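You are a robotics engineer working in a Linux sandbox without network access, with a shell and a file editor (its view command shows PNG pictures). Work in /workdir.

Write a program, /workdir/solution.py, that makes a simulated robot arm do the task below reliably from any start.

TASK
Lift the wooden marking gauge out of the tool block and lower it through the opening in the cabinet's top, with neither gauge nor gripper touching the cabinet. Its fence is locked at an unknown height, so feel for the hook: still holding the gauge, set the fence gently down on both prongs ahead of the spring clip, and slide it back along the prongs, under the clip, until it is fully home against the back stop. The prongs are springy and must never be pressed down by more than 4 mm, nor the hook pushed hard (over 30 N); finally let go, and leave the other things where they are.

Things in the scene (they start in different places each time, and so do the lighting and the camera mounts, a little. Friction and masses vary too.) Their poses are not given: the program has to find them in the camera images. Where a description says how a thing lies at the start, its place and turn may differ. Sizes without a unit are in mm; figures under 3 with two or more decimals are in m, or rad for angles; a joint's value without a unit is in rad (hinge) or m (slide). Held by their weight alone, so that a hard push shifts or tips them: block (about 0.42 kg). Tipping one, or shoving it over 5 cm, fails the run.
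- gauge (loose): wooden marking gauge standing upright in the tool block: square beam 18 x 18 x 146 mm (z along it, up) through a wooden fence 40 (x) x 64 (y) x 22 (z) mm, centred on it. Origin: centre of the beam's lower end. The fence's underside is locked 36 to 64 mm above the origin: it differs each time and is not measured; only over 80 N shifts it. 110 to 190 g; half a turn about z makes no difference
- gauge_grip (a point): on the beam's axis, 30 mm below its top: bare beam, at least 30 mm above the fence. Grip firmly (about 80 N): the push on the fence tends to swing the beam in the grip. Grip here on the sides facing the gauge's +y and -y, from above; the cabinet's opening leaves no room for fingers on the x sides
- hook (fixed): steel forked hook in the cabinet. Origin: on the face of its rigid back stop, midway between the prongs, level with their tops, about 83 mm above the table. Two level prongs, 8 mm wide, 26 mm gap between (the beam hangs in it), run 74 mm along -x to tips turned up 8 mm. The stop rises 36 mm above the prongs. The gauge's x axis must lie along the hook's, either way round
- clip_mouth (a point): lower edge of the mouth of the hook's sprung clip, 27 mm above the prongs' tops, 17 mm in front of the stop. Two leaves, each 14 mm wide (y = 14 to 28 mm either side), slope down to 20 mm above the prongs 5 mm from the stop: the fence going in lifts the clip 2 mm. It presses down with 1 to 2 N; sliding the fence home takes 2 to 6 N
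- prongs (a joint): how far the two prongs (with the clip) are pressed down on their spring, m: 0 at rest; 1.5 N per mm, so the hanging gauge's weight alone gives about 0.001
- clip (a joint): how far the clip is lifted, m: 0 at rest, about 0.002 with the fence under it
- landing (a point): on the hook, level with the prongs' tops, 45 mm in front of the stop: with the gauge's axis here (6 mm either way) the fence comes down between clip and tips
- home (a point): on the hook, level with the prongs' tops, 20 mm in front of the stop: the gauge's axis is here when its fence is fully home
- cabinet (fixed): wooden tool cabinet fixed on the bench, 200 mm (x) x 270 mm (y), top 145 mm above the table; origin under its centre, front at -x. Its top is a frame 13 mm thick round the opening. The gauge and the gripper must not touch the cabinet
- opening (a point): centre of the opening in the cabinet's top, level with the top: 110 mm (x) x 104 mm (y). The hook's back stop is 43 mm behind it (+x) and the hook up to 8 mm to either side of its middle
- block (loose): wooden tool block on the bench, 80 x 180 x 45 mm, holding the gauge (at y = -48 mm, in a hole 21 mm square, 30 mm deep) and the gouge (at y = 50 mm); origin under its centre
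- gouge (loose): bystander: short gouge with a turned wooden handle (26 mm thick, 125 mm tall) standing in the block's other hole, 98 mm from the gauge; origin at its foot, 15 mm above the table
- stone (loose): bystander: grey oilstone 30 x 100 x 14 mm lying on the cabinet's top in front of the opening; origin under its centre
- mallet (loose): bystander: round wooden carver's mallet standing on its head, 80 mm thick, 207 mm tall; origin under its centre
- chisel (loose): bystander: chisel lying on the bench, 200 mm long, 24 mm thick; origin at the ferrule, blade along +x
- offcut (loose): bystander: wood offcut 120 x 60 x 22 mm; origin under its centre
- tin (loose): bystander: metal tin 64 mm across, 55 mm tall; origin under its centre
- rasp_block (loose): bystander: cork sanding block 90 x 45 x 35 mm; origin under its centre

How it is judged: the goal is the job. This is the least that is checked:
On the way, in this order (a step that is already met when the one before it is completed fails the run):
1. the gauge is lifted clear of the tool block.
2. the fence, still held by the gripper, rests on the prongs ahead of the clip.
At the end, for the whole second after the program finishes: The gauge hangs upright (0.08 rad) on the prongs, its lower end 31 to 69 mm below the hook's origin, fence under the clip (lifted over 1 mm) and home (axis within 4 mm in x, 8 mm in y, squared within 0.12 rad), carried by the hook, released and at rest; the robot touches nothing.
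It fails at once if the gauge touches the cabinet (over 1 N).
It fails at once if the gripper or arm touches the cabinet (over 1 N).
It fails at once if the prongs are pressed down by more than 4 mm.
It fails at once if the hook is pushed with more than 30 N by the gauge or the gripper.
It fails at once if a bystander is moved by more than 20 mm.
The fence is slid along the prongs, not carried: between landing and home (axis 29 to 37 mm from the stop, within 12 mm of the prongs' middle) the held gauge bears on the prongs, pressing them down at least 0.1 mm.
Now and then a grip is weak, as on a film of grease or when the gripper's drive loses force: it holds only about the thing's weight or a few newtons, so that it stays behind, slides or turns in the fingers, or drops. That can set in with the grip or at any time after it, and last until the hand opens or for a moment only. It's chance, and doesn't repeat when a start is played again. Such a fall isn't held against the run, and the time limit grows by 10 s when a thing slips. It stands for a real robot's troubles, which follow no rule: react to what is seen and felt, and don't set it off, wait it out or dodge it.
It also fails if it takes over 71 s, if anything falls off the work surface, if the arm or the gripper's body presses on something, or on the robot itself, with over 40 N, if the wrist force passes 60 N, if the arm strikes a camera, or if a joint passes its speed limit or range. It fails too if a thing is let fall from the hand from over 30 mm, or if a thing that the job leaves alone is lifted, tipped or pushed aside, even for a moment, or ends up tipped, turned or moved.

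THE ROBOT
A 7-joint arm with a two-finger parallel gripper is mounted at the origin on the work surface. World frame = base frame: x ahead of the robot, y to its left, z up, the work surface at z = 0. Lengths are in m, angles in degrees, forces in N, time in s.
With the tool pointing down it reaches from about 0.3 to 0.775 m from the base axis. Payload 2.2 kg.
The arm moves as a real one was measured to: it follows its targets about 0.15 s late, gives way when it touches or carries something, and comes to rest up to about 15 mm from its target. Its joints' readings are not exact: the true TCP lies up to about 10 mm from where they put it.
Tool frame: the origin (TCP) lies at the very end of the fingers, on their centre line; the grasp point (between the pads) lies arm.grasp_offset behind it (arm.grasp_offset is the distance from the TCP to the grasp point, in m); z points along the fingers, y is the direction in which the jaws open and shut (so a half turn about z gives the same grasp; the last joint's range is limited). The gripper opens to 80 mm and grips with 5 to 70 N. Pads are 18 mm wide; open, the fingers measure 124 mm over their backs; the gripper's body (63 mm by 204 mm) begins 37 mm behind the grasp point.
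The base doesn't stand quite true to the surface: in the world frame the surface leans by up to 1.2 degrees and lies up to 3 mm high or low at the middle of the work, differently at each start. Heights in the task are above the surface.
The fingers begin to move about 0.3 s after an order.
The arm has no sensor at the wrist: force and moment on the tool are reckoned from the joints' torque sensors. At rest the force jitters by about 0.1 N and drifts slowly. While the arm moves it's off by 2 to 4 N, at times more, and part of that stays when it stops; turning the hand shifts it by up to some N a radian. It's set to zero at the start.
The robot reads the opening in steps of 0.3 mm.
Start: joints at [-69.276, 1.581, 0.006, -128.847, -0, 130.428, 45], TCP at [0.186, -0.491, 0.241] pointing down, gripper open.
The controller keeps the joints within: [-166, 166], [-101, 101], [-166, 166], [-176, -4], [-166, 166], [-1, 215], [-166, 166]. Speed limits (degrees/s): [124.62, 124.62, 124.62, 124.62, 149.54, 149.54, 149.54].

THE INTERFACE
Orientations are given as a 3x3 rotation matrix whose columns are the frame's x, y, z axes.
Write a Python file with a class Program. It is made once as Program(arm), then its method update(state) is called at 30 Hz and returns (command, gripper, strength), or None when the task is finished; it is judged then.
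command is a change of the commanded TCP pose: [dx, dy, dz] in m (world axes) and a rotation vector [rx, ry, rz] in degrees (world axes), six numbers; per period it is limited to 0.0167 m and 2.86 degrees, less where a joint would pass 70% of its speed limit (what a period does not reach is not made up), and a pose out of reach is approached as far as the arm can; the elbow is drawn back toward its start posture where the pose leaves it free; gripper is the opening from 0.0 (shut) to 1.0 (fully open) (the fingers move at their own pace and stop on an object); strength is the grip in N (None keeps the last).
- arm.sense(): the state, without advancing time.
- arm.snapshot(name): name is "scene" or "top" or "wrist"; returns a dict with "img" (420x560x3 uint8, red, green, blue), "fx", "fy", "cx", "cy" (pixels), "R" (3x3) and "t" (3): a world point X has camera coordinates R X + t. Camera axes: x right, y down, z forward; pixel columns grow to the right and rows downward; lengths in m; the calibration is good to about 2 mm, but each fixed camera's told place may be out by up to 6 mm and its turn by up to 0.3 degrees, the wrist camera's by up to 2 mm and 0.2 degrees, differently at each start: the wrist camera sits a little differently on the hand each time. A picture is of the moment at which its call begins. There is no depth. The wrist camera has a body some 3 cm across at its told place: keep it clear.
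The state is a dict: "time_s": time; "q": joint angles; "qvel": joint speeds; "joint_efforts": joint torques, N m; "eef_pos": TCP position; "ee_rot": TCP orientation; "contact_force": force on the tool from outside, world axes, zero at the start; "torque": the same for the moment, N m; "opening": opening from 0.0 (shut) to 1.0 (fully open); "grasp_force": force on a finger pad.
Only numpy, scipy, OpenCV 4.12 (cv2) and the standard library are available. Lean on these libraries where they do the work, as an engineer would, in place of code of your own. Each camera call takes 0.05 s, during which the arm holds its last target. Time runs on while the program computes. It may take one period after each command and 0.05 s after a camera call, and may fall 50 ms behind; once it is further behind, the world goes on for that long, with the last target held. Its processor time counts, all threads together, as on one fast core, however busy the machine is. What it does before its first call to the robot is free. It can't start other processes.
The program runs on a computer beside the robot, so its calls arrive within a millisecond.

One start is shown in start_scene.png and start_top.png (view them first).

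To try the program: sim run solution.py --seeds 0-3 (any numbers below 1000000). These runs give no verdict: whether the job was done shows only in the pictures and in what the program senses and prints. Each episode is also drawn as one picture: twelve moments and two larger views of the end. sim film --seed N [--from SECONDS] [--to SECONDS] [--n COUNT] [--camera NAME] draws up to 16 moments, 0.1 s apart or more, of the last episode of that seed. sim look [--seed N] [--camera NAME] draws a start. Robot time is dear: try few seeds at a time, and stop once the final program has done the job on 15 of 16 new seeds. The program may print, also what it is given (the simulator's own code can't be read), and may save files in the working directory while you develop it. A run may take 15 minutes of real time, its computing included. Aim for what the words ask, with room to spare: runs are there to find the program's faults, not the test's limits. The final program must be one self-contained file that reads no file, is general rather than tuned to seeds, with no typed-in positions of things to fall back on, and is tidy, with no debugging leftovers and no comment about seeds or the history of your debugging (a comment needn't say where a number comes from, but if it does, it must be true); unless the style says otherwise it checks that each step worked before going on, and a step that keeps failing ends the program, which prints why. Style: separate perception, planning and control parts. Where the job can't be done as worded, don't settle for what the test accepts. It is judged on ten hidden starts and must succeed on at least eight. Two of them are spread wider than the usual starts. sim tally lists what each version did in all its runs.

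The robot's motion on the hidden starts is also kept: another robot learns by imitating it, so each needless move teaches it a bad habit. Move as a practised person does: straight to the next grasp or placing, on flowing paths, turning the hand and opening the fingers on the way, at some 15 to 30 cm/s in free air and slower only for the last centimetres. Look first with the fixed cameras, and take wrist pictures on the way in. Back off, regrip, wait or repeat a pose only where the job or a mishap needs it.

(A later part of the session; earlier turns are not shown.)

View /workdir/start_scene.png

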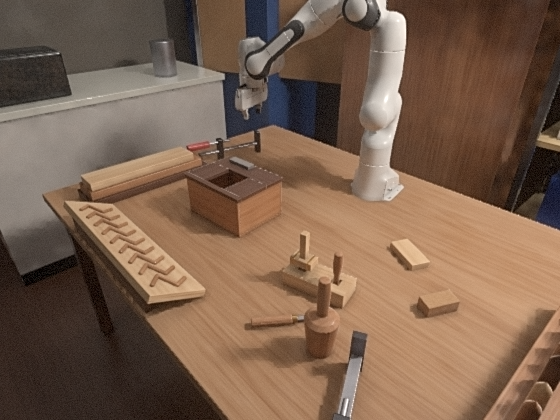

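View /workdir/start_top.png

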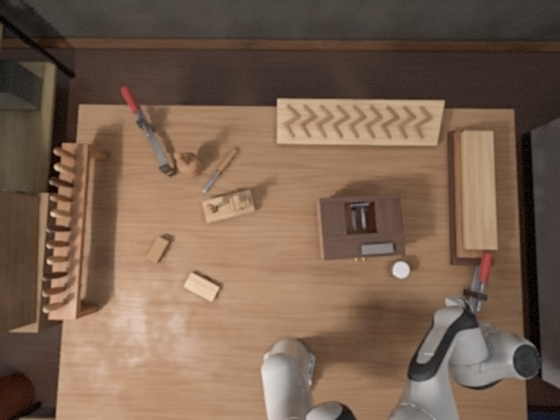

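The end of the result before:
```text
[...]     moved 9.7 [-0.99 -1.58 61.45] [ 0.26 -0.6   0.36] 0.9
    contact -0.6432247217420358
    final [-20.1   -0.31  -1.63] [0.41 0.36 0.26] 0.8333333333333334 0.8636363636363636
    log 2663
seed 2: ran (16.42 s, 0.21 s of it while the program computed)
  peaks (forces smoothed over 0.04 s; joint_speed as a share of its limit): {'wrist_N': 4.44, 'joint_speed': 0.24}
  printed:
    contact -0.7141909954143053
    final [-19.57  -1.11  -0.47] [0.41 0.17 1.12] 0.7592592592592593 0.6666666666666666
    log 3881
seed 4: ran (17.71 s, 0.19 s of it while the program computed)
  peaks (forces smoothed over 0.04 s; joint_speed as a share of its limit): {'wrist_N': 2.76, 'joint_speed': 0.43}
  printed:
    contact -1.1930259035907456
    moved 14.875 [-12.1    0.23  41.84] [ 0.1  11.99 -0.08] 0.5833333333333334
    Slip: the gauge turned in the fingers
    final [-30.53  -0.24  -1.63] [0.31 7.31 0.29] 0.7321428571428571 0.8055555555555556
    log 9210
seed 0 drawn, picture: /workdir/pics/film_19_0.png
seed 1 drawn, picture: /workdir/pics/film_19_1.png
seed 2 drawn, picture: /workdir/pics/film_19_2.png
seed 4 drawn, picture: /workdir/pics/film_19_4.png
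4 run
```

```bash
cd /workdir; python3 show.py 3875; cp pics/p0.png pics/p1.png; python3 show.py 2663 5 10; cp pics/s.png pics/t.png;  python3 show.py 9210 11 18
```

View /workdir/pics/p1.png

View /workdir/pics/t.png

View /workdir/pics/p0.png

View /workdir/pics/s.png

```text
3.27 B [620.55 118.23   8.86] [  0.13  -1.05 -24.79] [50.] 0.84 
3.27 G [599.79  74.51  63.81] [ -0.18  -1.5  -24.73] [40.67] 0.81 
3.52 G [599.37  74.2   63.61] [ -0.07  -1.54 -24.73] [40.03] 0.91 
3.77 G [599.15  74.7   63.62] [  0.13  -1.47 -24.76] [39.54] 0.90 
4.02 G [598.95  75.14  64.01] [  0.25  -1.43 -24.82] [39.3] 0.79 
4.27 G [598.42  75.8   63.97] [  0.26  -1.4  -24.79] [38.99] 0.88 
5.28 G [-1.94  0.38 65.98] [0.12 0.25 0.09] [39.] 0.84 
5.63 G [-1.86  0.34 65.81] [0.19 0.25 0.14] [39.03] 0.83 
5.98 G [-1.65  0.31 65.92] [0.18 0.   0.12] [39.04] 0.89 
6.33 G [-1.55  0.31 65.6 ] [ 0.17 -0.09  0.1 ] [39.04] 0.87 
6.68 G [-2.06  0.29 66.01] [0.24 0.59 0.15] [38.99] 0.85 
7.03 G [-2.09  0.3  66.16] [0.25 0.58 0.11] [38.99] 0.85 
7.32 G [-1.86  0.32 65.98] [0.24 0.49 0.1 ] [38.99] 0.85 
7.32 C [ 478.29 -155.71  151.85] [  0.01  -0.37 -14.6 ] [0.02 6.07 2.52] 0.73 [ 521.84 -160.72   92.65]
7.60 G [-1.67  0.34 65.81] [0.22 0.32 0.1 ] [39.01] 0.78 
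7.60 C [ 477.95 -156.18  151.89] [ -0.39  -0.66 -14.58] [0.16 6.28 2.88] 0.71 [ 521.92 -161.44   93.27]
7.88 G [-1.64  0.34 65.8 ] [0.22 0.33 0.1 ] [39.] 0.78 
7.88 C [ 477.79 -156.14  151.95] [ -0.54  -0.78 -14.57] [0.24 6.33 2.96] 0.73 [ 521.95 -161.55   93.5 ]
8.17 G [-1.52  0.35 65.46] [0.2  0.21 0.13] [39.01] 0.81 
8.17 C [ 477.86 -155.61  152.18] [ -0.61  -0.89 -14.56] [0.27 6.33 2.94] 0.83 [ 522.16 -161.09   93.79]
8.45 G [-1.55  0.39 65.69] [0.19 0.26 0.15] [39.01] 0.78 
8.45 C [ 477.83 -155.04  152.28] [ -0.61  -0.93 -14.55] [0.32 6.34 2.85] 0.83 [ 522.2  -160.53   93.83]
8.73 G [-1.69  0.4  66.06] [0.2  0.39 0.16] [39.01] 0.80 
8.73 C [ 477.74 -154.54  152.2 ] [ -0.62  -0.95 -14.5 ] [0.35 6.33 2.71] 0.82 [ 522.18 -160.02   93.63]
9.02 G [-1.64  0.41 66.11] [0.2  0.33 0.15] [39.02] 0.78 
9.02 C [ 477.68 -154.18  152.24] [ -0.59  -0.99 -14.48] [0.36 6.33 2.53] 0.74 [ 522.18 -159.62   93.53]
9.30 G [-1.41  0.35 65.49] [0.2  0.23 0.12] [39.01] 0.80 
9.30 C [ 477.57 -153.92  152.5 ] [ -0.54  -0.99 -14.44] [0.38 6.29 2.55] 0.74 [ 522.1  -159.33   93.81]
11.88 G [-1.18  0.3  65.58] [0.22 0.26 0.15] [38.98] 0.87 
12.17 G [-1.19  0.29 65.54] [0.22 0.25 0.15] [38.98] 0.87 
12.45 G [ 0.02  0.3  64.74] [ 0.17 -0.92  0.14] [39.01] 0.86 
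12.73 G [-0.6   0.29 64.59] [ 0.15 -0.52  0.15] [39.01] 0.86 
13.02 G [-0.85  0.29 64.34] [ 0.16 -0.33  0.13] [39.01] 0.89 
13.30 G [-1.    0.27 64.3 ] [ 0.15 -0.26  0.14] [39.01] 0.79 
13.58 G [-0.08  0.31 64.81] [ 0.17 -0.86  0.12] [39.01] 0.84 
15.23 C [ 477.61 -154.59  152.34] [ -0.63  -1.11 -14.44] [0.36 6.3  2.35] 0.85 [ 522.22 -160.08   93.54]
15.23 G [ 502.37 -154.99   90.78] [  0.05  -0.48 -13.83] [38.99] 0.74 
5.33 G [-1.79 -1.52 62.07] [ 0.06 -0.22  0.05] [42.83] 0.69 
5.68 G [-4.48 -1.55 61.69] [0.09 1.92 0.18] [42.8] 0.59 
5.68 G [-1.64 -1.55 61.92] [ 0.08 -0.48  0.1 ] [42.82] 0.67 
6.03 G [-1.59 -1.59 62.02] [ 0.2  -0.3   0.24] [42.78] 0.78 
6.38 G [-1.03 -1.59 61.9 ] [ 0.23 -0.71  0.26] [42.79] 0.86 
6.73 G [-1.15 -1.61 61.81] [ 0.23 -0.69  0.26] [42.8] 0.88 
7.08 G [-1.21 -1.61 61.97] [ 0.21 -0.67  0.25] [42.8] 0.83 
7.43 G [-1.07 -1.56 61.81] [ 0.19 -0.74  0.27] [42.79] 0.85 
7.72 G [-0.97 -1.55 61.64] [ 0.2  -0.79  0.3 ] [42.79] 0.89 
7.72 C [ 643.35 -219.77  151.6 ] [-1.12  0.37 12.1 ] [-0.05 -1.34  3.06] 0.91 [ 685.38 -213.26   92.33]
8.00 G [-0.9  -1.59 61.65] [ 0.22 -0.85  0.28] [42.8] 0.89 
8.00 C [ 643.34 -220.11  151.25] [-1.26  0.34 12.05] [-0.04 -1.31  3.12] 0.92 [ 685.41 -213.74   92.06]
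8.28 G [-0.88 -1.57 61.64] [ 0.2  -0.83  0.29] [42.79] 0.89 
8.28 C [ 643.35 -219.93  151.  ] [-1.3   0.35 12.03] [-0.02 -1.31  3.24] 0.90 [ 685.43 -213.62   91.92]
8.57 G [-0.83 -1.56 61.56] [ 0.21 -0.85  0.29] [42.79] 0.89 
8.57 C [ 643.44 -219.41  150.75] [-1.32  0.37 12.01] [-0.01 -1.29  3.23] 0.92 [ 685.52 -213.11   91.65]
8.85 G [-0.82 -1.57 61.53] [ 0.21 -0.85  0.29] [42.79] 0.88 
8.85 C [ 643.32 -218.83  150.54] [-1.33  0.38 12.02] [ 0.02 -1.25  3.27] 0.91 [ 685.41 -212.5    91.47]
9.13 G [-0.98 -1.57 61.56] [ 0.21 -0.64  0.29] [42.78] 0.90 
9.13 C [ 643.31 -218.22  150.35] [-1.37  0.37 12.05] [ 0.03 -1.24  3.21] 0.95 [ 685.42 -211.89   91.22]
9.42 G [-3.96 -1.59 61.04] [0.24 1.59 0.3 ] [42.76] 0.69 
9.42 C [ 643.21 -217.79  150.31] [-1.34  0.33 12.1 ] [ 0.05 -1.24  3.1 ] 0.86 [ 685.37 -211.39   91.11]
9.70 G [-0.99 -1.58 61.45] [ 0.26 -0.6   0.36] [42.77] 0.90 
9.70 C [ 643.15 -217.45  150.41] [-1.3   0.32 12.12] [ 0.08 -1.25  3.1 ] 0.87 [ 685.35 -210.99   91.21]
13.18 G [-0.29  0.19 42.75] [ 0.09 -0.66 -0.04] [61.9] 0.82 
13.46 G [-0.32  0.21 42.78] [ 0.07 -0.66 -0.02] [61.9] 0.89 
13.74 G [-1.08  0.14 42.03] [ 0.05 -0.13 -0.07] [61.9] 0.74 
14.03 G [-1.17  0.15 42.08] [ 0.06 -0.05 -0.08] [61.9] 0.74 
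14.31 G [-1.1   0.12 41.87] [ 0.06 -0.11 -0.08] [61.9] 0.70 
14.59 G [-0.72  0.15 42.5 ] [ 0.07 -0.38 -0.05] [61.9] 0.60 
14.59 G [ 0.78  0.33 45.3 ] [ 0.05 -1.32  0.  ] [61.9] 0.70 
14.88 G [-1.33  0.14 42.84] [ 0.05  0.08 -0.03] [61.9] 0.00 
14.88 G [-12.1    0.23  41.84] [ 0.1  11.99 -0.08] [61.9] 0.58 
16.36 C [ 611.23 -128.51  152.32] [ -1.37  -0.31 -12.52] [ 0.35 -1.84  2.8 ] 0.81 [ 653.32 -141.13   93.52]
16.36 G [ 623.46 -134.79   91.66] [ -0.25   6.94 -12.3 ] [61.89] 0.73
```

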